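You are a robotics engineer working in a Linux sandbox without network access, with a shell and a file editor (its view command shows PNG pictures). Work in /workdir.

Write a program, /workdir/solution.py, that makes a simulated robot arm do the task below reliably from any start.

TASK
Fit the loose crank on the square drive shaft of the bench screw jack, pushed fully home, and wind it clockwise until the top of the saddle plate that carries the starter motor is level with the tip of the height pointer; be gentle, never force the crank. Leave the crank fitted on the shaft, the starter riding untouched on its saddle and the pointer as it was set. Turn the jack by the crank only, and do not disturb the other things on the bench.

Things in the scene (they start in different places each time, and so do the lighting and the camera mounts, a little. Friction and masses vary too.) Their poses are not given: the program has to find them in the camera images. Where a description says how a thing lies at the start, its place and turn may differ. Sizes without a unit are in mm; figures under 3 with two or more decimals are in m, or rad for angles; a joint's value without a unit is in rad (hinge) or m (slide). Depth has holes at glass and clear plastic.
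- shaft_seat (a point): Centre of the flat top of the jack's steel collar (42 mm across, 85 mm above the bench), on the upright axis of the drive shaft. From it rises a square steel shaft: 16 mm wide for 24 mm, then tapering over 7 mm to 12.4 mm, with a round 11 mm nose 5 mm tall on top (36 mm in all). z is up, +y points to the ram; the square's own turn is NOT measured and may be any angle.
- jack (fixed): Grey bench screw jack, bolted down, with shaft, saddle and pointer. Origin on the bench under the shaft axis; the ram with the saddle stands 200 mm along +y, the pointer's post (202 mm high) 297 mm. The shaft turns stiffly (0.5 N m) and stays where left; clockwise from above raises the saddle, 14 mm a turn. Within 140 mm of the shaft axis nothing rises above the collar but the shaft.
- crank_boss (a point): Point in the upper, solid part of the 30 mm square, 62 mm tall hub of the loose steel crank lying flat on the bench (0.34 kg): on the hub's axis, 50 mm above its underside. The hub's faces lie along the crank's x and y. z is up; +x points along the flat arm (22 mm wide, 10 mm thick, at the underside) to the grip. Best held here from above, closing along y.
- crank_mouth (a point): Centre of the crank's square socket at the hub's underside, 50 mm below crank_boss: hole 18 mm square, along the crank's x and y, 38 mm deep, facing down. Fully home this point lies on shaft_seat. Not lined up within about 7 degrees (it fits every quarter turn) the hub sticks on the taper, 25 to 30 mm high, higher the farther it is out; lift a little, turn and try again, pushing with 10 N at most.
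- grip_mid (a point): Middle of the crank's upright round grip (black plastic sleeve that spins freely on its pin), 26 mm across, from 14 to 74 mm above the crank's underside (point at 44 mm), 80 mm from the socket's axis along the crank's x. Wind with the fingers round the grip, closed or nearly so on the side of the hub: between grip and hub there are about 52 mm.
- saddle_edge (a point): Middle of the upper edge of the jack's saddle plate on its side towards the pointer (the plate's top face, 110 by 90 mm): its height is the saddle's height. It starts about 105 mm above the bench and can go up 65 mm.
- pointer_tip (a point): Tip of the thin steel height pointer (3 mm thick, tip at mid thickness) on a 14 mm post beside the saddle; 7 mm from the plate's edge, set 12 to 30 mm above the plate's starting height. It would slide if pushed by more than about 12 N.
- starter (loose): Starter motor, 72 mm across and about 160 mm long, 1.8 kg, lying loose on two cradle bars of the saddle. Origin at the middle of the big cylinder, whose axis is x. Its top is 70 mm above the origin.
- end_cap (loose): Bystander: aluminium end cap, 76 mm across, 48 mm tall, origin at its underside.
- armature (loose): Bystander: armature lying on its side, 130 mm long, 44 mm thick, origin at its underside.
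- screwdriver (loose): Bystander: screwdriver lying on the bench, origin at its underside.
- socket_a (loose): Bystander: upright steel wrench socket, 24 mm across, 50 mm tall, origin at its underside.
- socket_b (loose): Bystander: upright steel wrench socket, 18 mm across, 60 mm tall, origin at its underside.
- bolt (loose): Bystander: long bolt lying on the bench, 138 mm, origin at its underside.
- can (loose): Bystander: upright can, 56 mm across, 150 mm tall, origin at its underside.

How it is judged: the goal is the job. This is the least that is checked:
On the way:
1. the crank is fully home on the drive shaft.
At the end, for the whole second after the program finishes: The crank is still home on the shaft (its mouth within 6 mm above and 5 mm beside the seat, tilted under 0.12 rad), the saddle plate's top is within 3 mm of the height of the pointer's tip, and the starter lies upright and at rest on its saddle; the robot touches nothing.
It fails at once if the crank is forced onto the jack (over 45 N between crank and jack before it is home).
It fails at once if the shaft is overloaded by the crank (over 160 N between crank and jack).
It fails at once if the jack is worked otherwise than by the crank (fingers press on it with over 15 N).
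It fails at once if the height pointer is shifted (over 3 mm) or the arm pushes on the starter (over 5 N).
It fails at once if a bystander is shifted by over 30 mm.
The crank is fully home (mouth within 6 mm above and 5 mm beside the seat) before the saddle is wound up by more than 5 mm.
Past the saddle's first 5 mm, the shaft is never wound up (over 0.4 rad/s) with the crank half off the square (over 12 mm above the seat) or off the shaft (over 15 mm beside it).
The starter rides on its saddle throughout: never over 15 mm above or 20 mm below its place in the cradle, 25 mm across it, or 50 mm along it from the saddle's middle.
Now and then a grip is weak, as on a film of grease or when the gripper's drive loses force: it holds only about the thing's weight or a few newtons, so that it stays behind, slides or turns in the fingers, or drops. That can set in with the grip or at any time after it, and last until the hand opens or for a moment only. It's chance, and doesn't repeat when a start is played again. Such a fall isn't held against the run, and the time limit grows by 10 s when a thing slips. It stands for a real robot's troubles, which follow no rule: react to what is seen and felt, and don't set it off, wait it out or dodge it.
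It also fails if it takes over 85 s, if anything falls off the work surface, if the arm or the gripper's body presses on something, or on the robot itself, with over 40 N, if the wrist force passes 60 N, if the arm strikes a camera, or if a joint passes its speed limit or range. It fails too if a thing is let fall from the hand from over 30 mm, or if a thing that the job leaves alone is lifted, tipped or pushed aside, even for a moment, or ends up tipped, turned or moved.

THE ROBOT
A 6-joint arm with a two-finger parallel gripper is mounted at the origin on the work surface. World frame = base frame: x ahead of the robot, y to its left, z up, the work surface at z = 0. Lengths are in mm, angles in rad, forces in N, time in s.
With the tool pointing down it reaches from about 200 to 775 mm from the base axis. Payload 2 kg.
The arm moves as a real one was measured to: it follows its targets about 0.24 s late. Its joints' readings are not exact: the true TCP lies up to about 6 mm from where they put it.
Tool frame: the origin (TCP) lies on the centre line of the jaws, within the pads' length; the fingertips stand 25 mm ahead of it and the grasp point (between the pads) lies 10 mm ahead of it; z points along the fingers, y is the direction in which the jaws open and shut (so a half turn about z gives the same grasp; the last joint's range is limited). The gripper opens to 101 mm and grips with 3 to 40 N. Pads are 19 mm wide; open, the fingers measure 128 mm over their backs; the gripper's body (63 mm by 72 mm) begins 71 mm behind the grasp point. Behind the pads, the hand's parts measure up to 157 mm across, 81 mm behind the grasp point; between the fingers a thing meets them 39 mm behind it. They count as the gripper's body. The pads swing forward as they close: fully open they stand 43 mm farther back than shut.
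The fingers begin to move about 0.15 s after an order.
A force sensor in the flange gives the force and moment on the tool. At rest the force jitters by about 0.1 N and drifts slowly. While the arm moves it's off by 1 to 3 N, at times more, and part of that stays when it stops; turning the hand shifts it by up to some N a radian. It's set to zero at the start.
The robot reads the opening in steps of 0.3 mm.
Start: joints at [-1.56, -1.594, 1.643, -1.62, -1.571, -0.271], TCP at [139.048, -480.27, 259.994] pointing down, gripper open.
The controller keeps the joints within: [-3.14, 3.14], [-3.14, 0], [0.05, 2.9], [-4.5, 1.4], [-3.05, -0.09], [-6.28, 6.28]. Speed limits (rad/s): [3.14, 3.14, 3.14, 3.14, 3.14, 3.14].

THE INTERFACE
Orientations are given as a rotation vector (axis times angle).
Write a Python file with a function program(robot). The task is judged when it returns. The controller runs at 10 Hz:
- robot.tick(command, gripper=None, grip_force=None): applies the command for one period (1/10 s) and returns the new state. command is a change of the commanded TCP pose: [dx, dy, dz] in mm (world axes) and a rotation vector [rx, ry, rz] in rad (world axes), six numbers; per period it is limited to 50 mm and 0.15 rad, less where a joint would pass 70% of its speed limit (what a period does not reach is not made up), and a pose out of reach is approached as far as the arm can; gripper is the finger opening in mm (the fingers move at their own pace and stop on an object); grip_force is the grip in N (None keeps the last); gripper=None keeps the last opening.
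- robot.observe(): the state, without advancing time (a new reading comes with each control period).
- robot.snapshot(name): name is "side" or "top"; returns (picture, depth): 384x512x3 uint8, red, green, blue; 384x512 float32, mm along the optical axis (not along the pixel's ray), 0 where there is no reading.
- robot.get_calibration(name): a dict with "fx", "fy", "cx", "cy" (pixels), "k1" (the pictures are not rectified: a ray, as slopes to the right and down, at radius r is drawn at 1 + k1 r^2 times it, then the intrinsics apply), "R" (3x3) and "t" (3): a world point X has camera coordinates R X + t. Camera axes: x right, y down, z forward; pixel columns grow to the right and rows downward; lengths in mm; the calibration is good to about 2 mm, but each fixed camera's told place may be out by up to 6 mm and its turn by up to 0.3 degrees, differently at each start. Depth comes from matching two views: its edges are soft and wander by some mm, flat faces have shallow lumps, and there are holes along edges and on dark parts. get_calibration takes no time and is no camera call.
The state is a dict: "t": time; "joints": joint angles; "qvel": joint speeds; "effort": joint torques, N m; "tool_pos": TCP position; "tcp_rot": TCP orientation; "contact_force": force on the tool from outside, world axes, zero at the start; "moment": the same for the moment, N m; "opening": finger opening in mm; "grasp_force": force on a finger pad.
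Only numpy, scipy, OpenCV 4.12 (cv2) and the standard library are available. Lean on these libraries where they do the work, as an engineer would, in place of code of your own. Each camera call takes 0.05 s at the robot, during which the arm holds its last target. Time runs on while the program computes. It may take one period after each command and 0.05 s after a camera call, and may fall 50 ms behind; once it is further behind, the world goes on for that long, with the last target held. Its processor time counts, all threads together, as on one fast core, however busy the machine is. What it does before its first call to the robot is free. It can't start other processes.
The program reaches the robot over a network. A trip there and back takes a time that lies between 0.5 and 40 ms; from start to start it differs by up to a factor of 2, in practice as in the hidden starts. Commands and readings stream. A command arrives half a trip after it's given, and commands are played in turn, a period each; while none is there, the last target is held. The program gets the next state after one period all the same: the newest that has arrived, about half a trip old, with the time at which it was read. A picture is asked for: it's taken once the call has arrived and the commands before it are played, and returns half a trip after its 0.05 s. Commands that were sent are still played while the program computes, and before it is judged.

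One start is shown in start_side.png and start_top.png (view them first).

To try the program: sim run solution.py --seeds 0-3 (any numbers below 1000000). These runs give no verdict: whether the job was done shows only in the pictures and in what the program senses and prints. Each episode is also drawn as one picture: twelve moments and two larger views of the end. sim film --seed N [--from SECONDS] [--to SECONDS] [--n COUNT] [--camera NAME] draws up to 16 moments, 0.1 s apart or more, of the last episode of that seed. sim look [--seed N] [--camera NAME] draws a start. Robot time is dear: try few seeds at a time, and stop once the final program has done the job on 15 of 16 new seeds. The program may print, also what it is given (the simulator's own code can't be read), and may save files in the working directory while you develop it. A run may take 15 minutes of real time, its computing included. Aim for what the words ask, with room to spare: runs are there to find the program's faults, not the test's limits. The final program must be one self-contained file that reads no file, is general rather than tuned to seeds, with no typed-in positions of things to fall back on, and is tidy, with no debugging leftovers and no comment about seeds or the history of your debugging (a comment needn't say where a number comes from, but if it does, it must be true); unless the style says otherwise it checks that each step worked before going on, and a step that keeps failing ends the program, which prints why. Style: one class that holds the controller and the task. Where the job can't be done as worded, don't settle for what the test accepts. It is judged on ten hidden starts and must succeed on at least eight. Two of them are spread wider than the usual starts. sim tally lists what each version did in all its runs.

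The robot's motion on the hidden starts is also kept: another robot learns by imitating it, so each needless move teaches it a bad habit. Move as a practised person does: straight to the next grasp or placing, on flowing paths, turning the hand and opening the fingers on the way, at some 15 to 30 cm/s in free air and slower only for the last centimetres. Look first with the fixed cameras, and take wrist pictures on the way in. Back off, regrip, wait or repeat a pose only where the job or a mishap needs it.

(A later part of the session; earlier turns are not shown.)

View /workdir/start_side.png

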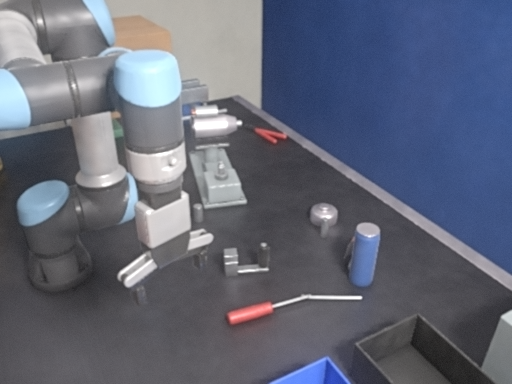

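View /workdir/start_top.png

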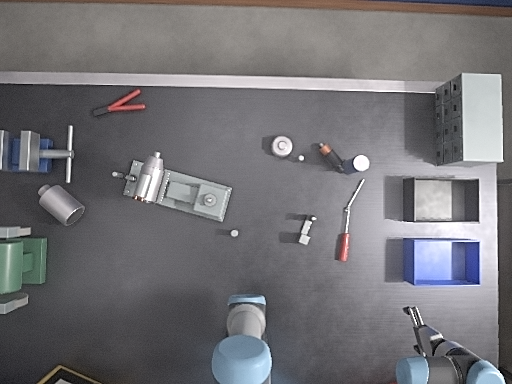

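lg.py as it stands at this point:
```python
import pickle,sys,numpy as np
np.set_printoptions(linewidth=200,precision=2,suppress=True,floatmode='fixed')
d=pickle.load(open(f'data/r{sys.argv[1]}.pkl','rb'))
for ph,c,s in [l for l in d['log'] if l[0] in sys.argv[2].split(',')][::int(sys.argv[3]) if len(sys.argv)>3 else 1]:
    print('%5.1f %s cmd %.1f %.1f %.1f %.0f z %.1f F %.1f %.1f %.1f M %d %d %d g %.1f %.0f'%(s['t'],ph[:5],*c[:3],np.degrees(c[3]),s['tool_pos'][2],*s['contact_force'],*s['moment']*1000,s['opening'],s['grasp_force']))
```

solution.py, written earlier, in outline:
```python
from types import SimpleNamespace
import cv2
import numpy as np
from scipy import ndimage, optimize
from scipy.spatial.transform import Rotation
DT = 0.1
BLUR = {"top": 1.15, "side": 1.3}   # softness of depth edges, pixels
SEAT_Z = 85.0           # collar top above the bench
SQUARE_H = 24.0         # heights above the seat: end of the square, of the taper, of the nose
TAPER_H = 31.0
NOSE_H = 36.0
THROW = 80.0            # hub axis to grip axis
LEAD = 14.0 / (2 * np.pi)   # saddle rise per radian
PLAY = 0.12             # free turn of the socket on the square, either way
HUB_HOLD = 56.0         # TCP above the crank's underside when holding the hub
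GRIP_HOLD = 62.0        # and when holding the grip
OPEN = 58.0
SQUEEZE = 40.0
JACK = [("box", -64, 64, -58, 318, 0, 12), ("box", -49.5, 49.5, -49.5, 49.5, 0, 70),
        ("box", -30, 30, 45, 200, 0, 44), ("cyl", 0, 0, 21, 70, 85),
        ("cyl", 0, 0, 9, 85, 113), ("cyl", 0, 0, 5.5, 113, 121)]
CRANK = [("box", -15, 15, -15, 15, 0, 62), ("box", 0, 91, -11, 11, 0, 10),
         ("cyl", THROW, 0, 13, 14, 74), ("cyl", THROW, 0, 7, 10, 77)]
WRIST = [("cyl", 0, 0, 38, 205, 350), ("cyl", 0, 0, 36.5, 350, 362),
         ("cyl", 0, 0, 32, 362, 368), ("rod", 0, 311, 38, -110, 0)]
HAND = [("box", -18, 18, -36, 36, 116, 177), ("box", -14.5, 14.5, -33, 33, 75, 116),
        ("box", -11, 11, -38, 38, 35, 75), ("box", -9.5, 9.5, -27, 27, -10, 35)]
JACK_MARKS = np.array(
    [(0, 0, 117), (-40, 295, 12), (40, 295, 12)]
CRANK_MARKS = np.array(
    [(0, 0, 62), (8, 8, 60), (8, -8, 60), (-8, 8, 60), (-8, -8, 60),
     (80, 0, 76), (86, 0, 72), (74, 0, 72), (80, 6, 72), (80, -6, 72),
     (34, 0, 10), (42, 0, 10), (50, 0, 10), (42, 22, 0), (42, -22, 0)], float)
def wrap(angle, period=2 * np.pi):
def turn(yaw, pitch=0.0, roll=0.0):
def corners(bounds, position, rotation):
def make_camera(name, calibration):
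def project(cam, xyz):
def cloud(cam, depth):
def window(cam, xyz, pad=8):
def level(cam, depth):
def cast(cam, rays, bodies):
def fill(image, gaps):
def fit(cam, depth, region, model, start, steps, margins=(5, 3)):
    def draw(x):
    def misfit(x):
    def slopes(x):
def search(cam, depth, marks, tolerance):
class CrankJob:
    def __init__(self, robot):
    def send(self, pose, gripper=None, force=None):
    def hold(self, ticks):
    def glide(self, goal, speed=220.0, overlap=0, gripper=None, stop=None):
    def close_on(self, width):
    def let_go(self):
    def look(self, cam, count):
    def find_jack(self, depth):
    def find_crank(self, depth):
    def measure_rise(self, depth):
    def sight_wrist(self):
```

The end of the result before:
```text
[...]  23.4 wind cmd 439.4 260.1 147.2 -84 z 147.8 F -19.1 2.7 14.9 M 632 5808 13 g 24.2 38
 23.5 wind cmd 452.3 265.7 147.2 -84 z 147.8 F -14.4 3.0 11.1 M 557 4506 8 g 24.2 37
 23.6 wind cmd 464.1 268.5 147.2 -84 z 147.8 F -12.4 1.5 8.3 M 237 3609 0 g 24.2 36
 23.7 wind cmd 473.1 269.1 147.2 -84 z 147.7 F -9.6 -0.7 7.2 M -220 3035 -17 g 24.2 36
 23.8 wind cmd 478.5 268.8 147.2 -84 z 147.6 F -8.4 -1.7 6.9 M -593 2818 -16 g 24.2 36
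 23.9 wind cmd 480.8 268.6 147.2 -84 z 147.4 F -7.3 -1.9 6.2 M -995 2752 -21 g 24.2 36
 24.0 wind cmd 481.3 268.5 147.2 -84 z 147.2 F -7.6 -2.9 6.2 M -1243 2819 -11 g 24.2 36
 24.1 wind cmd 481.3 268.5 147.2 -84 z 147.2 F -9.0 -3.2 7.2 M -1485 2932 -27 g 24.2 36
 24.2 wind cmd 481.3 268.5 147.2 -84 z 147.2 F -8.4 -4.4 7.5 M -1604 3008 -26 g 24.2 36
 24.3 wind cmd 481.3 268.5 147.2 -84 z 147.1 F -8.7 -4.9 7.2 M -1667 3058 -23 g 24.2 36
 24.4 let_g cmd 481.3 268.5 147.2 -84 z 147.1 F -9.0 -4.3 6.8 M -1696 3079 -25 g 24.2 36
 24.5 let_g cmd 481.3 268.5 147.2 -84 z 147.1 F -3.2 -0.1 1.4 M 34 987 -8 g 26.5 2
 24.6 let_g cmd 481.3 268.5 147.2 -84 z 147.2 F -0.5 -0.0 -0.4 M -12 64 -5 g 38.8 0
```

```bash
cd /workdir; python3 lg.py 2 close_on,carry; python3 lg.py 2 seat | head -90; cat > sh.py <<'E'
import pickle,sys,numpy as np,cv2
from solution import *
rows=[]
for s in sys.argv[1:]:
    d=pickle.load(open(f'data/r{s}.pkl','rb'));row=[]
    for ph,n,I,D,st in d['pics'][21:]:
        c=make_camera(n,d['cal'][n]);u,v=project(c,st['tool_pos']+[0,0,100 if n=='top' else -30]).astype(int);h=70 if n=='top' else 50
        row.append(cv2.resize(cv2.getRectSubPix(I[...,::-1].copy(),(2*h,2*h),(float(u),float(v))),(400,400),interpolation=cv2.INTER_CUBIC))
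    row=row[:3]+row[-1:];rows.append(np.hstack(row))
cv2.imwrite('pics/a.png',np.vstack(rows))
E
python3 sh.py 1 2
```

View /workdir/pics/a.png

View /workdir/pics/film_12_2.png

```text
  5.1 close cmd 538.6 -281.0 56.0 -160 z 64.9 F -1.8 -1.9 -0.7 M -5 -18 31 g 58.1 0
  5.2 close cmd 538.6 -281.0 56.0 -160 z 60.3 F -2.0 -1.2 -0.6 M -6 -8 32 g 55.9 0
  5.3 close cmd 538.6 -281.0 56.0 -160 z 57.9 F -1.7 -0.9 -0.1 M -4 -20 35 g 43.6 0
  5.4 close cmd 538.6 -281.0 56.0 -160 z 56.8 F -3.4 2.3 3.3 M 686 255 69 g 31.0 3
  5.5 close cmd 538.6 -281.0 56.0 -160 z 56.8 F -7.1 3.7 11.4 M 1602 1490 195 g 29.1 36
  5.6 carry cmd 538.6 -281.0 60.6 -160 z 56.7 F -2.2 -0.1 5.3 M 483 13 46 g 29.1 38
  5.7 carry cmd 538.6 -281.0 73.7 -160 z 57.1 F -1.5 -1.3 -3.0 M -15 10 24 g 29.1 37
  5.8 carry cmd 538.6 -281.0 93.7 -160 z 61.3 F -1.8 -1.1 -3.9 M 6 -4 37 g 29.1 36
  5.9 carry cmd 538.6 -281.0 118.4 -160 z 71.5 F -4.3 -2.9 -4.6 M -151 467 36 g 29.1 37
  6.0 carry cmd 538.6 -281.0 144.6 -160 z 87.5 F -1.8 -0.5 -3.4 M -26 53 27 g 29.1 37
  6.1 carry cmd 539.3 -278.1 169.2 -160 z 108.2 F -1.8 -1.3 -3.6 M -36 43 29 g 29.1 37
  6.2 carry cmd 541.3 -269.6 189.3 -161 z 131.5 F -2.3 -1.3 -3.8 M -96 61 28 g 29.1 37
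  6.3 carry cmd 544.6 -255.8 202.4 -162 z 154.6 F -2.4 -0.9 -3.5 M -155 71 28 g 29.1 37
  6.4 carry cmd 549.0 -237.2 207.0 -164 z 174.9 F -1.8 -2.4 -3.3 M -148 73 33 g 29.1 37
  6.5 carry cmd 554.5 -214.5 207.0 -167 z 189.8 F -0.8 -2.9 -3.6 M -158 79 32 g 29.1 37
  6.6 carry cmd 560.6 -188.6 207.0 -170 z 198.7 F -2.8 -3.1 -2.8 M -130 74 35 g 29.1 37
  6.7 carry cmd 567.3 -160.6 207.0 -173 z 203.1 F -0.7 0.3 -3.8 M -121 73 24 g 29.1 37
  6.8 carry cmd 574.3 -131.4 207.0 -176 z 205.1 F -0.1 -1.1 -2.4 M -81 68 34 g 29.1 37
  6.9 carry cmd 581.2 -102.2 207.0 -179 z 206.0 F -1.4 -1.8 -1.0 M -62 60 29 g 29.1 37
  7.0 carry cmd 587.9 -74.2 207.0 -182 z 206.4 F -1.6 0.6 -3.8 M -24 53 34 g 29.1 37
  7.1 carry cmd 594.1 -48.3 207.0 -184 z 206.5 F -0.1 -0.6 -2.9 M 0 32 39 g 29.1 37
  7.2 carry cmd 599.5 -25.6 207.0 -187 z 206.6 F -2.0 -0.7 -3.4 M 28 22 44 g 29.1 37
  7.3 carry cmd 604.0 -7.0 207.0 -189 z 206.7 F -3.9 -0.2 -3.7 M 69 21 32 g 29.1 37
  7.4 carry cmd 607.3 6.8 207.0 -190 z 206.7 F -3.0 -2.5 -4.2 M 105 17 37 g 29.1 37
  7.5 carry cmd 609.3 15.3 207.0 -191 z 206.7 F -1.1 0.3 -1.9 M 141 11 32 g 29.1 37
  7.6 carry cmd 610.0 18.2 207.0 -192 z 206.7 F -2.1 -0.5 -3.1 M 141 4 33 g 29.1 37
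  7.7 carry cmd 610.0 18.2 207.0 -192 z 206.6 F -2.7 -0.8 -4.8 M 129 8 34 g 29.1 37
  7.8 carry cmd 610.0 18.2 207.0 -192 z 206.6 F -3.2 -1.0 -2.8 M 99 30 42 g 29.1 37
  7.9 carry cmd 610.0 18.2 207.0 -192 z 206.6 F -2.8 -0.8 -3.3 M 56 30 34 g 29.1 37
  8.4 seat cmd 609.9 18.4 205.0 -192 z 206.6 F -2.9 -0.6 -3.4 M 4 38 41 g 29.1 37
  8.5 seat cmd 609.7 18.9 199.7 -192 z 206.2 F -1.6 -0.8 -3.3 M 1 46 23 g 29.1 37
  8.6 seat cmd 609.5 19.6 192.4 -192 z 204.3 F -2.7 -0.8 -3.6 M -9 39 35 g 29.1 37
  8.7 seat cmd 609.3 20.3 185.1 -192 z 200.3 F -2.0 -0.3 -3.3 M -7 30 26 g 29.1 37
  8.8 seat cmd 609.1 20.8 179.7 -192 z 194.6 F -2.0 -0.6 -3.9 M 0 42 41 g 29.1 37
  8.9 seat cmd 609.1 21.0 177.8 -192 z 188.5 F -2.9 -0.7 -3.2 M 15 43 35 g 29.1 37
  9.0 seat cmd 609.1 21.0 177.4 -192 z 183.4 F -3.2 -0.3 -4.0 M 1 38 36 g 29.1 37
  9.1 seat cmd 609.1 21.0 177.0 -192 z 180.2 F -2.5 -0.7 -3.0 M 5 50 37 g 29.1 37
  9.2 seat cmd 609.1 21.0 176.6 -192 z 179.3 F -6.5 -1.1 12.5 M -26 1477 32 g 29.1 39
  9.3 seat cmd 609.8 21.5 180.0 -192 z 179.0 F -8.5 -0.7 18.6 M -37 2190 51 g 29.1 40
  9.4 seat cmd 609.5 22.2 179.7 -192 z 179.2 F -7.9 -1.7 13.0 M -391 2056 33 g 29.1 39
  9.5 seat cmd 608.7 22.6 179.9 -192 z 179.4 F -7.1 -3.4 7.3 M -986 1679 32 g 29.1 38
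  9.6 seat cmd 607.7 22.2 179.4 -192 z 179.6 F -3.7 -4.2 2.1 M -1087 313 33 g 29.1 38
  9.7 seat cmd 607.7 22.0 178.5 -192 z 179.7 F -0.6 -3.0 1.0 M -792 -604 30 g 29.1 37
  9.8 seat cmd 608.0 21.7 178.5 -192 z 179.6 F 0.1 -2.7 2.2 M -760 -1061 32 g 29.1 38
  9.9 seat cmd 608.4 21.5 178.5 -192 z 179.5 F 0.4 -2.1 4.1 M -585 -1087 41 g 29.1 38
 10.0 seat cmd 607.8 20.8 178.8 -192 z 179.4 F -0.4 -1.6 5.2 M -343 -879 34 g 29.1 38
 10.1 seat cmd 607.7 19.8 179.0 -192 z 179.4 F -0.0 -0.2 5.5 M 182 -940 47 g 29.1 38
 10.2 seat cmd 608.0 18.8 179.1 -192 z 179.5 F 1.0 2.3 3.8 M 1012 -1302 37 g 29.1 38
 10.3 seat cmd 608.4 19.1 178.8 -192 z 179.5 F 0.4 2.7 3.9 M 1403 -1091 51 g 29.1 38
 10.4 seat cmd 609.1 18.4 178.8 -192 z 179.5 F -0.3 3.9 4.7 M 1718 -717 56 g 29.1 38
 10.5 seat cmd 610.0 18.0 179.0 -192 z 179.5 F -1.9 5.0 5.8 M 2006 -168 55 g 29.1 38
 10.6 seat cmd 610.9 18.0 179.2 -192 z 179.4 F -3.8 4.0 6.2 M 1756 458 53 g 29.1 38
 10.7 seat cmd 611.9 18.3 179.2 -192 z 179.4 F -4.4 3.6 5.3 M 1371 918 45 g 29.1 38
 10.8 seat cmd 612.6 19.0 179.0 -192 z 179.3 F -4.9 1.4 3.6 M 641 1023 38 g 29.1 38
 10.9 seat cmd 612.5 19.1 178.6 -192 z 179.2 F -6.0 -0.4 3.5 M 120 1205 42 g 29.1 38
 11.0 seat cmd 612.3 19.1 178.5 -192 z 179.0 F -4.6 -1.8 1.9 M -228 925 33 g 29.1 38
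 11.1 seat cmd 612.2 19.1 177.9 -192 z 178.8 F -4.9 -2.0 1.9 M -361 938 27 g 29.1 38
 11.2 seat cmd 612.1 19.0 177.7 -192 z 178.3 F -1.1 -0.4 -3.1 M -27 -456 33 g 29.1 37
 11.3 seat cmd 612.4 19.0 177.2 -192 z 178.0 F -1.2 -0.7 -2.3 M -55 -454 40 g 29.1 37
 11.4 seat cmd 612.6 19.0 176.9 -192 z 177.6 F -1.6 -1.2 -2.4 M -79 -417 38 g 29.1 37
 11.5 seat cmd 612.9 19.0 176.5 -192 z 177.2 F -2.0 -0.8 -2.4 M -74 -309 37 g 29.1 37
 11.6 seat cmd 613.1 19.0 176.1 -192 z 176.8 F -2.2 -0.9 -2.9 M -42 -154 38 g 29.1 37
 11.7 seat cmd 613.3 19.0 175.7 -192 z 176.4 F -2.6 -0.6 -3.1 M -13 -33 34 g 29.1 37
 11.8 seat cmd 613.4 19.0 175.3 -192 z 176.0 F -2.1 -0.4 -3.0 M -4 31 24 g 29.1 37
 11.9 seat cmd 613.5 19.0 174.9 -192 z 175.6 F -2.2 -0.6 -3.0 M 4 37 22 g 29.1 37
 12.0 seat cmd 613.6 19.0 174.5 -192 z 175.1 F -2.3 -0.5 -2.6 M 13 45 24 g 29.1 37
 12.1 seat cmd 613.8 19.0 174.0 -192 z 174.7 F -2.3 -0.8 -3.1 M 8 66 25 g 29.1 37
 12.2 seat cmd 613.9 19.0 173.6 -192 z 174.4 F -3.2 -0.3 -1.0 M 20 369 28 g 29.1 37
 12.3 seat cmd 613.9 19.0 173.3 -192 z 174.2 F -3.8 -0.7 1.1 M 18 613 26 g 29.1 37
 12.4 seat cmd 613.9 19.0 173.1 -192 z 173.9 F -4.2 -0.3 2.9 M 36 800 14 g 29.1 38
 12.5 seat cmd 613.8 19.0 173.0 -192 z 173.7 F -4.3 -0.7 4.1 M 44 939 17 g 29.1 38
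 12.6 seat cmd 614.3 19.9 173.1 -192 z 173.6 F -4.9 -0.6 4.7 M 32 976 23 g 29.1 38
 12.7 seat cmd 614.5 20.8 173.0 -192 z 173.5 F -5.3 -1.7 5.1 M -279 1136 27 g 29.1 38
 12.8 seat cmd 614.3 21.8 173.0 -192 z 173.4 F -5.8 -3.3 4.9 M -878 1266 26 g 29.1 38
 12.9 seat cmd 613.9 22.7 172.9 -192 z 173.3 F -4.4 -3.6 2.9 M -1116 631 24 g 29.1 38
 13.0 seat cmd 613.9 22.4 172.4 -192 z 173.0 F 1.1 -1.2 -1.9 M -168 -1070 65 g 29.1 37
 13.1 seat cmd 614.3 22.3 171.9 -192 z 172.9 F 0.9 -2.5 -1.0 M -718 -1111 60 g 29.1 37
 13.2 seat cmd 614.7 22.2 171.8 -192 z 172.8 F -0.0 -3.2 1.1 M -933 -916 78 g 29.1 37
 13.3 seat cmd 615.1 21.9 171.7 -192 z 172.6 F -1.2 -2.8 3.3 M -950 -519 66 g 29.1 38
 13.4 seat cmd 615.4 21.7 171.8 -192 z 172.4 F -2.2 -3.0 4.5 M -874 -62 64 g 29.1 38
 13.5 seat cmd 615.5 21.4 171.9 -189 z 172.3 F -3.5 -3.1 5.0 M -777 333 49 g 29.1 38
 13.6 seat cmd 615.5 21.2 171.9 -186 z 172.2 F -4.0 -1.5 4.3 M -461 559 34 g 29.1 38
 13.7 seat cmd 615.5 21.1 171.6 -184 z 172.1 F -2.8 -0.7 2.5 M -158 456 25 g 29.1 38
 13.8 seat cmd 615.5 21.1 171.1 -181 z 171.6 F -1.7 -2.1 -3.3 M -360 -144 31 g 29.1 37
 13.9 seat cmd 615.7 21.0 170.5 -179 z 171.3 F -2.1 -1.4 -3.6 M -48 -7 35 g 29.1 37
 14.0 seat cmd 615.8 21.0 170.2 -179 z 170.9 F -2.5 0.1 -3.1 M -9 22 32 g 29.1 37
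 14.1 seat cmd 615.9 21.0 169.8 -179 z 170.5 F -2.2 -0.9 -3.2 M -4 44 37 g 29.1 37
 14.2 seat cmd 616.1 21.0 169.4 -179 z 170.1 F -1.2 -0.8 -2.5 M 4 33 23 g 29.1 37
 14.3 seat cmd 616.2 21.0 169.0 -179 z 169.6 F -2.1 -0.6 -3.4 M -12 48 37 g 29.1 37
 14.4 seat cmd 616.3 21.0 168.5 -179 z 169.2 F -2.3 -0.7 -3.2 M -17 37 40 g 29.1 37
 14.5 seat cmd 616.4 21.0 168.1 -179 z 168.8 F -2.3 -0.3 -3.3 M -22 37 29 g 29.1 37
 14.6 seat cmd 616.5 21.0 167.7 -179 z 168.4 F -2.2 -0.5 -3.3 M -6 41 35 g 29.1 37
 14.7 seat cmd 616.6 21.0 167.3 -179 z 168.0 F -1.8 -0.0 -2.9 M -7 45 26 g 29.1 37
 14.8 seat cmd 616.7 21.0 166.9 -179 z 167.6 F -2.2 -0.5 -3.5 M -20 52 34 g 29.1 37
 14.9 seat cmd 616.9 21.0 166.5 -179 z 167.1 F -2.5 -0.5 -3.4 M -7 43 40 g 29.1 37
 15.0 seat cmd 617.0 21.0 166.0 -179 z 166.7 F -2.6 -0.7 -3.3 M -6 33 25 g 29.1 37
 15.1 seat cmd 617.1 21.0 165.6 -179 z 166.3 F -2.7 -0.3 -3.1 M -12 34 38 g 29.1 37
 15.2 seat cmd 617.2 21.0 165.2 -179 z 165.9 F -3.0 -0.1 -3.1 M -17 42 40 g 29.1 37
 15.3 seat cmd 617.3 21.0 164.8 -179 z 165.5 F -2.9 -0.3 -3.2 M 4 60 33 g 29.1 37
 15.4 seat cmd 617.4 21.0 164.4 -179 z 165.1 F -3.0 -0.1 -2.5 M -15 213 40 g 29.1 37
 15.5 seat cmd 617.5 21.0 164.0 -179 z 164.7 F -3.4 -0.4 -2.0 M -13 429 41 g 29.1 37
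 15.6 seat cmd 617.5 21.0 163.6 -179 z 164.2 F -4.4 -0.4 -1.5 M -16 621 48 g 29.1 37
 15.7 seat cmd 617.5 21.0 163.1 -179 z 163.8 F -4.5 -0.3 -1.5 M -19 800 57 g 29.1 37
 15.8 seat cmd 617.4 21.0 162.7 -179 z 163.4 F -4.9 -0.3 -1.1 M -27 922 50 g 29.1 37
 15.9 seat cmd 617.3 21.0 162.3 -179 z 163.0 F -5.3 -0.2 -0.9 M -13 1003 58 g 29.1 37
 16.0 seat cmd 617.2 21.0 161.9 -179 z 162.6 F -4.9 -0.1 -0.5 M -21 1038 60 g 29.1 37
 16.1 seat cmd 617.1 21.0 161.5 -179 z 162.2 F -5.3 -0.3 -0.3 M -17 1031 59 g 29.1 37
 16.2 seat cmd 617.0 21.0 161.1 -179 z 161.8 F -5.2 -0.5 -0.9 M -31 989 47 g 29.1 37
 16.3 seat cmd 616.9 21.0 160.7 -179 z 161.4 F -4.5 -0.9 -1.5 M -40 925 45 g 29.1 37
 16.4 seat cmd 616.8 21.0 160.3 -179 z 160.9 F -4.2 -0.7 -1.4 M -47 856 49 g 29.1 37
 16.5 seat cmd 616.7 21.0 159.8 -179 z 160.5 F -4.2 -0.6 -1.9 M -54 803 46 g 29.1 37
 16.6 seat cmd 616.7 21.0 156.8 -179 z 160.1 F -3.9 -0.9 -1.4 M -40 775 43 g 29.1 37
 16.7 seat cmd 616.6 21.0 153.8 -179 z 159.1 F -4.2 -0.7 -1.4 M -47 935 50 g 29.1 37
 16.8 seat cmd 616.5 21.0 150.8 -179 z 157.2 F -6.4 -1.8 -0.5 M -36 1270 54 g 29.1 37
 16.9 seat cmd 616.3 21.0 147.8 -179 z 154.8 F -7.3 -1.4 2.3 M -26 1813 76 g 29.1 38
 17.0 seat cmd 616.0 21.0 144.8 -179 z 152.3 F -8.7 -0.2 8.5 M 93 2427 111 g 29.1 38
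 17.1 seat cmd 615.6 21.0 152.6 -179 z 150.3 F -9.7 0.1 16.9 M 239 2686 185 g 29.1 39
 17.2 seat cmd 615.2 21.0 151.0 -179 z 150.0 F -7.7 -0.5 9.9 M 95 1749 177 g 29.1 39
 17.3 seat cmd 614.8 21.0 150.5 -179 z 150.4 F -2.6 -0.9 -0.6 M -83 25 154 g 29.1 37
```

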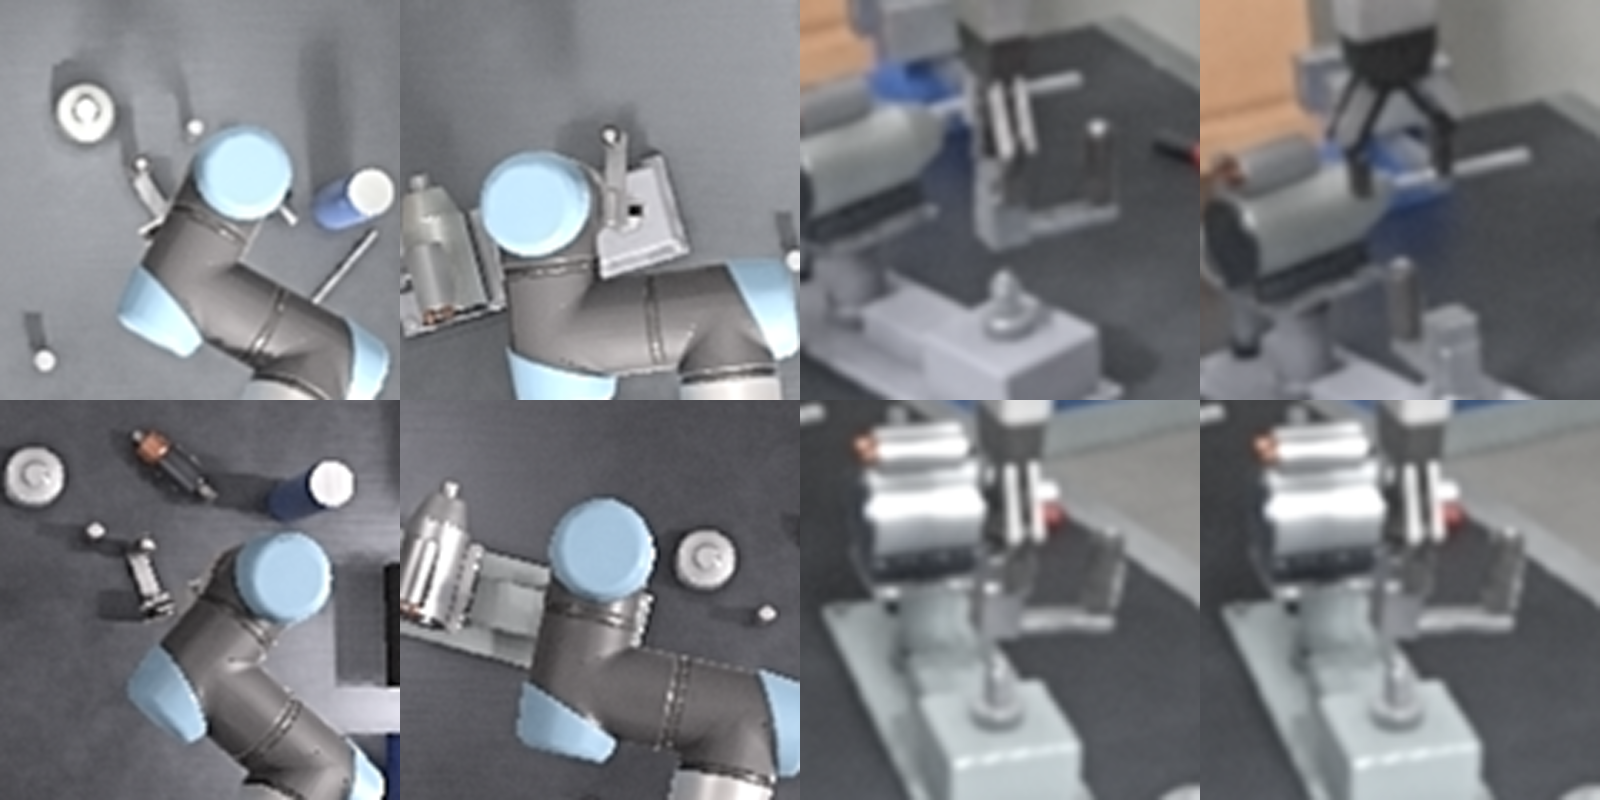

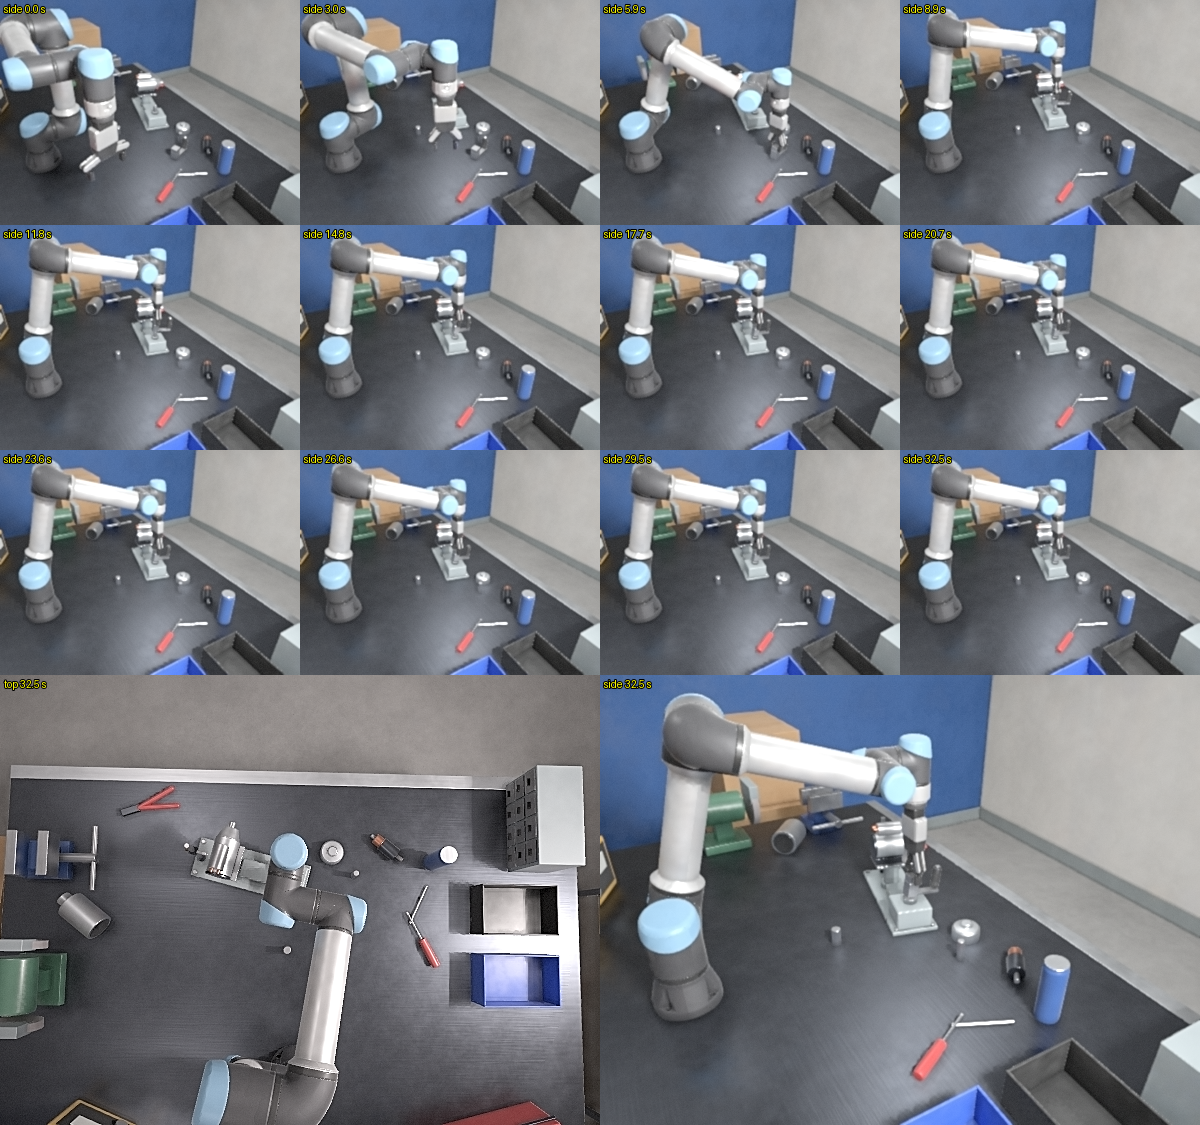

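```bash
cd /workdir; cat > wl.py <<'E'
import pickle,sys,numpy as np
from solution import *
d=pickle.load(open(f'data/r{sys.argv[1]}.pkl','rb'))
ax=[c[2] for c in d['calls'] if c[0]=='seat'][-1]
for ph,c,s in [l for l in d['log'] if l[0]=='wind'][::int(sys.argv[2]) if len(sys.argv)>2 else 1]:
    p=s['tool_pos'][:2]-ax;r=np.hypot(*p);u=p/r;t=np.array([u[1],-u[0]]);F=np.array([-s['moment'][1],s['moment'][0]])/.31
    tz=Rotation.from_rotvec(s['tcp_rot']).apply([0,0,1])
    print('%.1f cmd a %4.0f r %.1f | a %4.0f r %.1f z %.1f Fr %5.1f Ft %5.1f Fz %5.1f tilt %.3f %.3f g %.1f %.0f'%(s['t'],np.degrees(np.arctan2(*(c[:2]-ax)[::-1])),np.hypot(*(c[:2]-ax)),np.degrees(np.arctan2(p[1],p[0])),r,s['tool_pos'][2],F@u,F@t,s['contact_force'][2],*tz[:2],s['opening'],s['grasp_force']))
E
python3 wl.py 1
cat > a11.py <<'E'
import pickle,numpy as np
from solution import *
np.set_printoptions(linewidth=200,precision=3,suppress=True)
DH=[(162.5,0,np.pi/2),(0,-425,0),(0,-392.2,0),(133.3,0,np.pi/2),(99.7,0,-np.pi/2),(99.6,0,0)]
DH5=[(89.159,0,np.pi/2),(0,-425,0),(0,-392.25,0),(109.15,0,np.pi/2),(94.65,0,-np.pi/2),(82.3,0,0)]
def fk(q,DH=DH):
    T=np.diag([-1.,-1,1,1])
    for t,(d,a,al) in zip(q,DH):
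        c,s,ca,sa=np.cos(t),np.sin(t),np.cos(al),np.sin(al)
        T=T@np.array([[c,-s*ca,s*sa,a*c],[s,c*ca,-c*sa,a*s],[0,sa,ca,d],[0,0,0,1]])
    return T
if __name__=='__main__':
  for sd in (1,2):
    d=pickle.load(open(f'data/r{sd}.pkl','rb'))
    for l in d['log'][0:60:20]: print(fk(l[2]['joints'])[:3,3]-l[2]['tool_pos'])
    off=(fk(l[2]['joints'])[:3,3]-l[2]['tool_pos'])[2]
    def ik(c,q0):
        Rt=turn(c[3],0,np.pi)
        def f(q):
            T=fk(q);return np.r_[T[:3,3]+off*T[:3,2]-c[:3],300*Rotation.from_matrix(T[:3,:3]@Rt.T).as_rotvec()]
        return optimize.least_squares(f,q0).x
    for ph in ('pick','carry','wind'):
        L=[l for l in d['log'] if l[0]==ph][:24 if ph=='pick' else 99]
        if not L: continue
        Q=np.array([l[2]['joints'] for l in L]);U=np.array([ik(l[1],l[2]['joints']) for l in L]);t=np.arange(len(L))*.1
        from scipy.signal import lfilter
        out=[]
        for j in (0,1,2,3,5):
            tt=np.arange(-.5,t[-1]+.01,.005)
            def f(x):
                u=np.interp(tt-x[0],np.r_[-.1,t],np.r_[0,U[:,j]-Q[0,j]]);a=np.exp(-.005/x[1]);return np.interp(t,tt,lfilter([1-a],[1,-a],u))-(Q[:,j]-Q[0,j])
            r=optimize.least_squares(f,[.08,.12]);out.append([*r.x,r.x.sum(),1000*r.fun.std()])
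        print(ph);print(np.array(out).T)
E
python3 a11.py
```

```text
19.8 cmd a   96 r 80.0 | a   96 r 79.4 z 147.2 Fr  -3.3 Ft  -2.1 Fz   1.4 tilt -0.000 -0.001 g 24.2 35
19.9 cmd a   95 r 80.0 | a   96 r 79.5 z 147.2 Fr  -3.8 Ft  -2.1 Fz   1.0 tilt -0.000 -0.001 g 24.2 35
20.0 cmd a   93 r 80.1 | a   96 r 79.5 z 147.1 Fr  -4.1 Ft  -2.6 Fz   1.3 tilt -0.000 -0.001 g 24.2 35
20.1 cmd a   90 r 80.3 | a   95 r 79.5 z 147.1 Fr  -4.6 Ft  -3.6 Fz   1.7 tilt -0.001 -0.001 g 24.2 35
20.2 cmd a   83 r 80.8 | a   94 r 79.5 z 147.1 Fr  -5.5 Ft  -5.2 Fz   2.2 tilt -0.001 -0.001 g 24.2 36
20.3 cmd a   75 r 81.4 | a   91 r 79.5 z 146.9 Fr  -6.7 Ft -10.8 Fz   4.2 tilt -0.002 -0.002 g 24.2 36
20.4 cmd a   65 r 81.8 | a   85 r 79.4 z 146.9 Fr  -7.8 Ft -11.0 Fz   3.0 tilt -0.003 -0.002 g 24.2 36
20.5 cmd a   55 r 82.0 | a   78 r 79.3 z 146.9 Fr  -8.8 Ft -11.0 Fz   4.8 tilt -0.003 -0.002 g 24.2 37
20.6 cmd a   45 r 82.0 | a   70 r 79.2 z 146.9 Fr  -9.5 Ft -11.1 Fz   4.6 tilt -0.004 -0.001 g 24.2 37
20.7 cmd a   34 r 82.0 | a   60 r 79.1 z 146.9 Fr  -9.9 Ft -11.2 Fz   5.2 tilt -0.004 -0.001 g 24.2 37
20.8 cmd a   24 r 82.0 | a   50 r 79.1 z 146.9 Fr -10.1 Ft -11.0 Fz   6.6 tilt -0.004 -0.000 g 24.2 38
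20.9 cmd a   14 r 82.0 | a   40 r 79.1 z 147.1 Fr -10.0 Ft -10.7 Fz   7.2 tilt -0.003 0.000 g 24.2 39
21.0 cmd a    4 r 82.0 | a   30 r 79.1 z 147.2 Fr  -9.4 Ft -10.2 Fz   9.4 tilt -0.002 0.001 g 24.2 39
21.1 cmd a   -6 r 82.0 | a   20 r 79.3 z 147.4 Fr  -6.8 Ft  -9.3 Fz   7.0 tilt -0.001 0.002 g 24.2 40
21.2 cmd a  -17 r 82.0 | a   10 r 79.5 z 147.5 Fr  -3.9 Ft  -8.9 Fz   7.0 tilt -0.000 0.002 g 24.2 40
21.3 cmd a  -27 r 82.0 | a   -0 r 79.8 z 147.8 Fr  -0.4 Ft  -8.6 Fz   6.4 tilt 0.001 0.002 g 24.2 39
21.4 cmd a  -37 r 82.0 | a  -11 r 80.2 z 148.0 Fr   3.5 Ft  -8.7 Fz   5.4 tilt 0.003 0.002 g 24.2 38
21.5 cmd a  -47 r 82.0 | a  -21 r 80.6 z 148.3 Fr   6.9 Ft  -9.1 Fz   4.6 tilt 0.004 0.002 g 24.2 37
21.6 cmd a  -57 r 82.0 | a  -31 r 81.1 z 148.6 Fr  10.0 Ft  -9.5 Fz   5.2 tilt 0.005 0.001 g 24.2 37
21.7 cmd a  -68 r 82.0 | a  -41 r 81.5 z 148.8 Fr  12.9 Ft  -9.9 Fz   5.7 tilt 0.006 0.000 g 24.2 36
21.8 cmd a  -78 r 82.0 | a  -51 r 81.9 z 149.1 Fr  15.4 Ft -10.3 Fz   6.6 tilt 0.007 -0.001 g 24.2 36
21.9 cmd a  -88 r 82.0 | a  -61 r 82.2 z 149.3 Fr  17.9 Ft -10.5 Fz   6.4 tilt 0.008 -0.003 g 24.2 36
22.0 cmd a  -98 r 82.0 | a  -71 r 82.4 z 149.5 Fr  20.7 Ft -10.6 Fz   9.5 tilt 0.008 -0.004 g 24.2 36
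22.1 cmd a -108 r 82.0 | a  -81 r 82.5 z 149.6 Fr  23.8 Ft -10.7 Fz  11.2 tilt 0.008 -0.005 g 24.2 37
22.2 cmd a -118 r 82.0 | a  -91 r 82.5 z 149.6 Fr  26.9 Ft -10.2 Fz  14.8 tilt 0.007 -0.007 g 24.2 37
22.3 cmd a -129 r 82.0 | a -101 r 82.4 z 149.5 Fr  30.2 Ft -10.0 Fz  18.2 tilt 0.006 -0.008 g 24.2 37
22.4 cmd a -139 r 82.0 | a -111 r 82.3 z 149.2 Fr  34.7 Ft  -9.7 Fz  21.7 tilt 0.004 -0.009 g 24.2 38
22.5 cmd a -149 r 82.0 | a -121 r 82.2 z 148.8 Fr  38.8 Ft  -9.4 Fz  24.2 tilt 0.002 -0.010 g 24.2 38
22.6 cmd a -159 r 82.0 | a -132 r 82.0 z 148.4 Fr  42.2 Ft  -9.7 Fz  29.4 tilt 0.000 -0.010 g 24.2 40
22.7 cmd a -169 r 82.0 | a -142 r 81.8 z 148.0 Fr  45.3 Ft -10.4 Fz  32.4 tilt -0.002 -0.009 g 24.2 41
22.8 cmd a -180 r 82.0 | a -152 r 81.6 z 147.8 Fr  46.7 Ft -11.0 Fz  37.0 tilt -0.003 -0.008 g 24.2 42
22.9 cmd a  170 r 82.0 | a -163 r 81.5 z 147.6 Fr  45.4 Ft -11.1 Fz  39.0 tilt -0.004 -0.006 g 24.2 43
23.0 cmd a  160 r 82.0 | a -174 r 81.3 z 147.5 Fr  40.6 Ft -10.5 Fz  34.5 tilt -0.005 -0.004 g 24.2 42
23.1 cmd a  150 r 82.0 | a  176 r 81.1 z 147.5 Fr  35.0 Ft -10.1 Fz  30.2 tilt -0.005 -0.002 g 24.2 41
23.2 cmd a  140 r 82.0 | a  166 r 80.9 z 147.6 Fr  28.6 Ft  -9.7 Fz  26.0 tilt -0.004 -0.000 g 24.2 40
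23.3 cmd a  129 r 82.0 | a  155 r 80.6 z 147.7 Fr  22.0 Ft  -9.2 Fz  20.0 tilt -0.003 0.001 g 24.2 38
23.4 cmd a  119 r 82.0 | a  145 r 80.4 z 147.8 Fr  16.6 Ft  -9.0 Fz  14.9 tilt -0.003 0.001 g 24.2 38
23.5 cmd a  109 r 81.8 | a  135 r 80.1 z 147.8 Fr  11.6 Ft  -9.0 Fz  11.1 tilt -0.002 0.001 g 24.2 37
23.6 cmd a  101 r 81.4 | a  125 r 79.9 z 147.8 Fr   7.3 Ft  -9.1 Fz   8.3 tilt -0.002 0.001 g 24.2 36
23.7 cmd a   94 r 80.8 | a  115 r 79.7 z 147.7 Fr   3.6 Ft  -9.1 Fz   7.2 tilt -0.002 0.000 g 24.2 36
23.8 cmd a   91 r 80.3 | a  107 r 79.6 z 147.6 Fr   0.8 Ft  -9.3 Fz   6.9 tilt -0.002 -0.000 g 24.2 36
23.9 cmd a   89 r 80.1 | a  100 r 79.5 z 147.4 Fr  -1.6 Ft  -9.3 Fz   6.2 tilt -0.002 -0.001 g 24.2 36
24.0 cmd a   89 r 80.0 | a   95 r 79.5 z 147.2 Fr  -3.2 Ft  -9.4 Fz   6.2 tilt -0.002 -0.001 g 24.2 36
24.1 cmd a   89 r 80.0 | a   92 r 79.5 z 147.2 Fr  -4.4 Ft  -9.6 Fz   7.2 tilt -0.002 -0.001 g 24.2 36
24.2 cmd a   89 r 80.0 | a   90 r 79.5 z 147.2 Fr  -5.1 Ft  -9.7 Fz   7.5 tilt -0.002 -0.001 g 24.2 36
24.3 cmd a   89 r 80.0 | a   90 r 79.6 z 147.1 Fr  -5.4 Ft  -9.8 Fz   7.2 tilt -0.002 -0.001 g 24.2 36
[ -0.7     0.096 208.387]
[ -0.515  -0.508 208.365]
[ -0.413  -0.624 208.3  ]
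pick
[[  0.122   0.122   0.116   0.11   -1.233]
 [  0.137   0.137   0.143   0.15    0.22 ]
 [  0.26    0.259   0.26    0.26   -1.013]
 [  0.308   0.278   0.176   0.207 606.388]]
carry
[[    0.12      0.126     0.119     0.117    -2.904]
 [    0.14      0.13      0.14      0.141 38397.483]
 [    0.261     0.255     0.258     0.258 38394.579]
 [    0.479     0.264     0.305     0.397   451.313]]
wind
[[  0.143   0.13    0.12    0.199  -1.285]
 [  0.115   0.127   0.141   0.     43.711]
 [  0.258   0.257   0.261   0.199  42.426]
 [  0.562   0.646   0.312   2.859 124.563]]
[ -0.7     0.096 208.387]
[ -0.61   -0.415 208.353]
[ -0.252  -0.69  208.311]
pick
[[  0.121   0.122   0.115   0.111  -1.075]
 [  0.139   0.138   0.145   0.148   0.197]
 [  0.26    0.26    0.26    0.259  -0.878]
 [  0.308   0.247   0.173   0.213 664.898]]
carry
[[    0.122     0.125     0.119     0.117    -2.54 ]
 [    0.139     0.131     0.143     0.141 33670.54 ]
 [    0.261     0.257     0.263     0.258 33668.   ]
 [    0.438     0.213     0.355     0.428   405.707]]
scipy/optimize/_lsq/trf.py:527: RuntimeWarning: overflow encountered in dot
  cost_new = 0.5 * np.dot(f_new, f_new)
```

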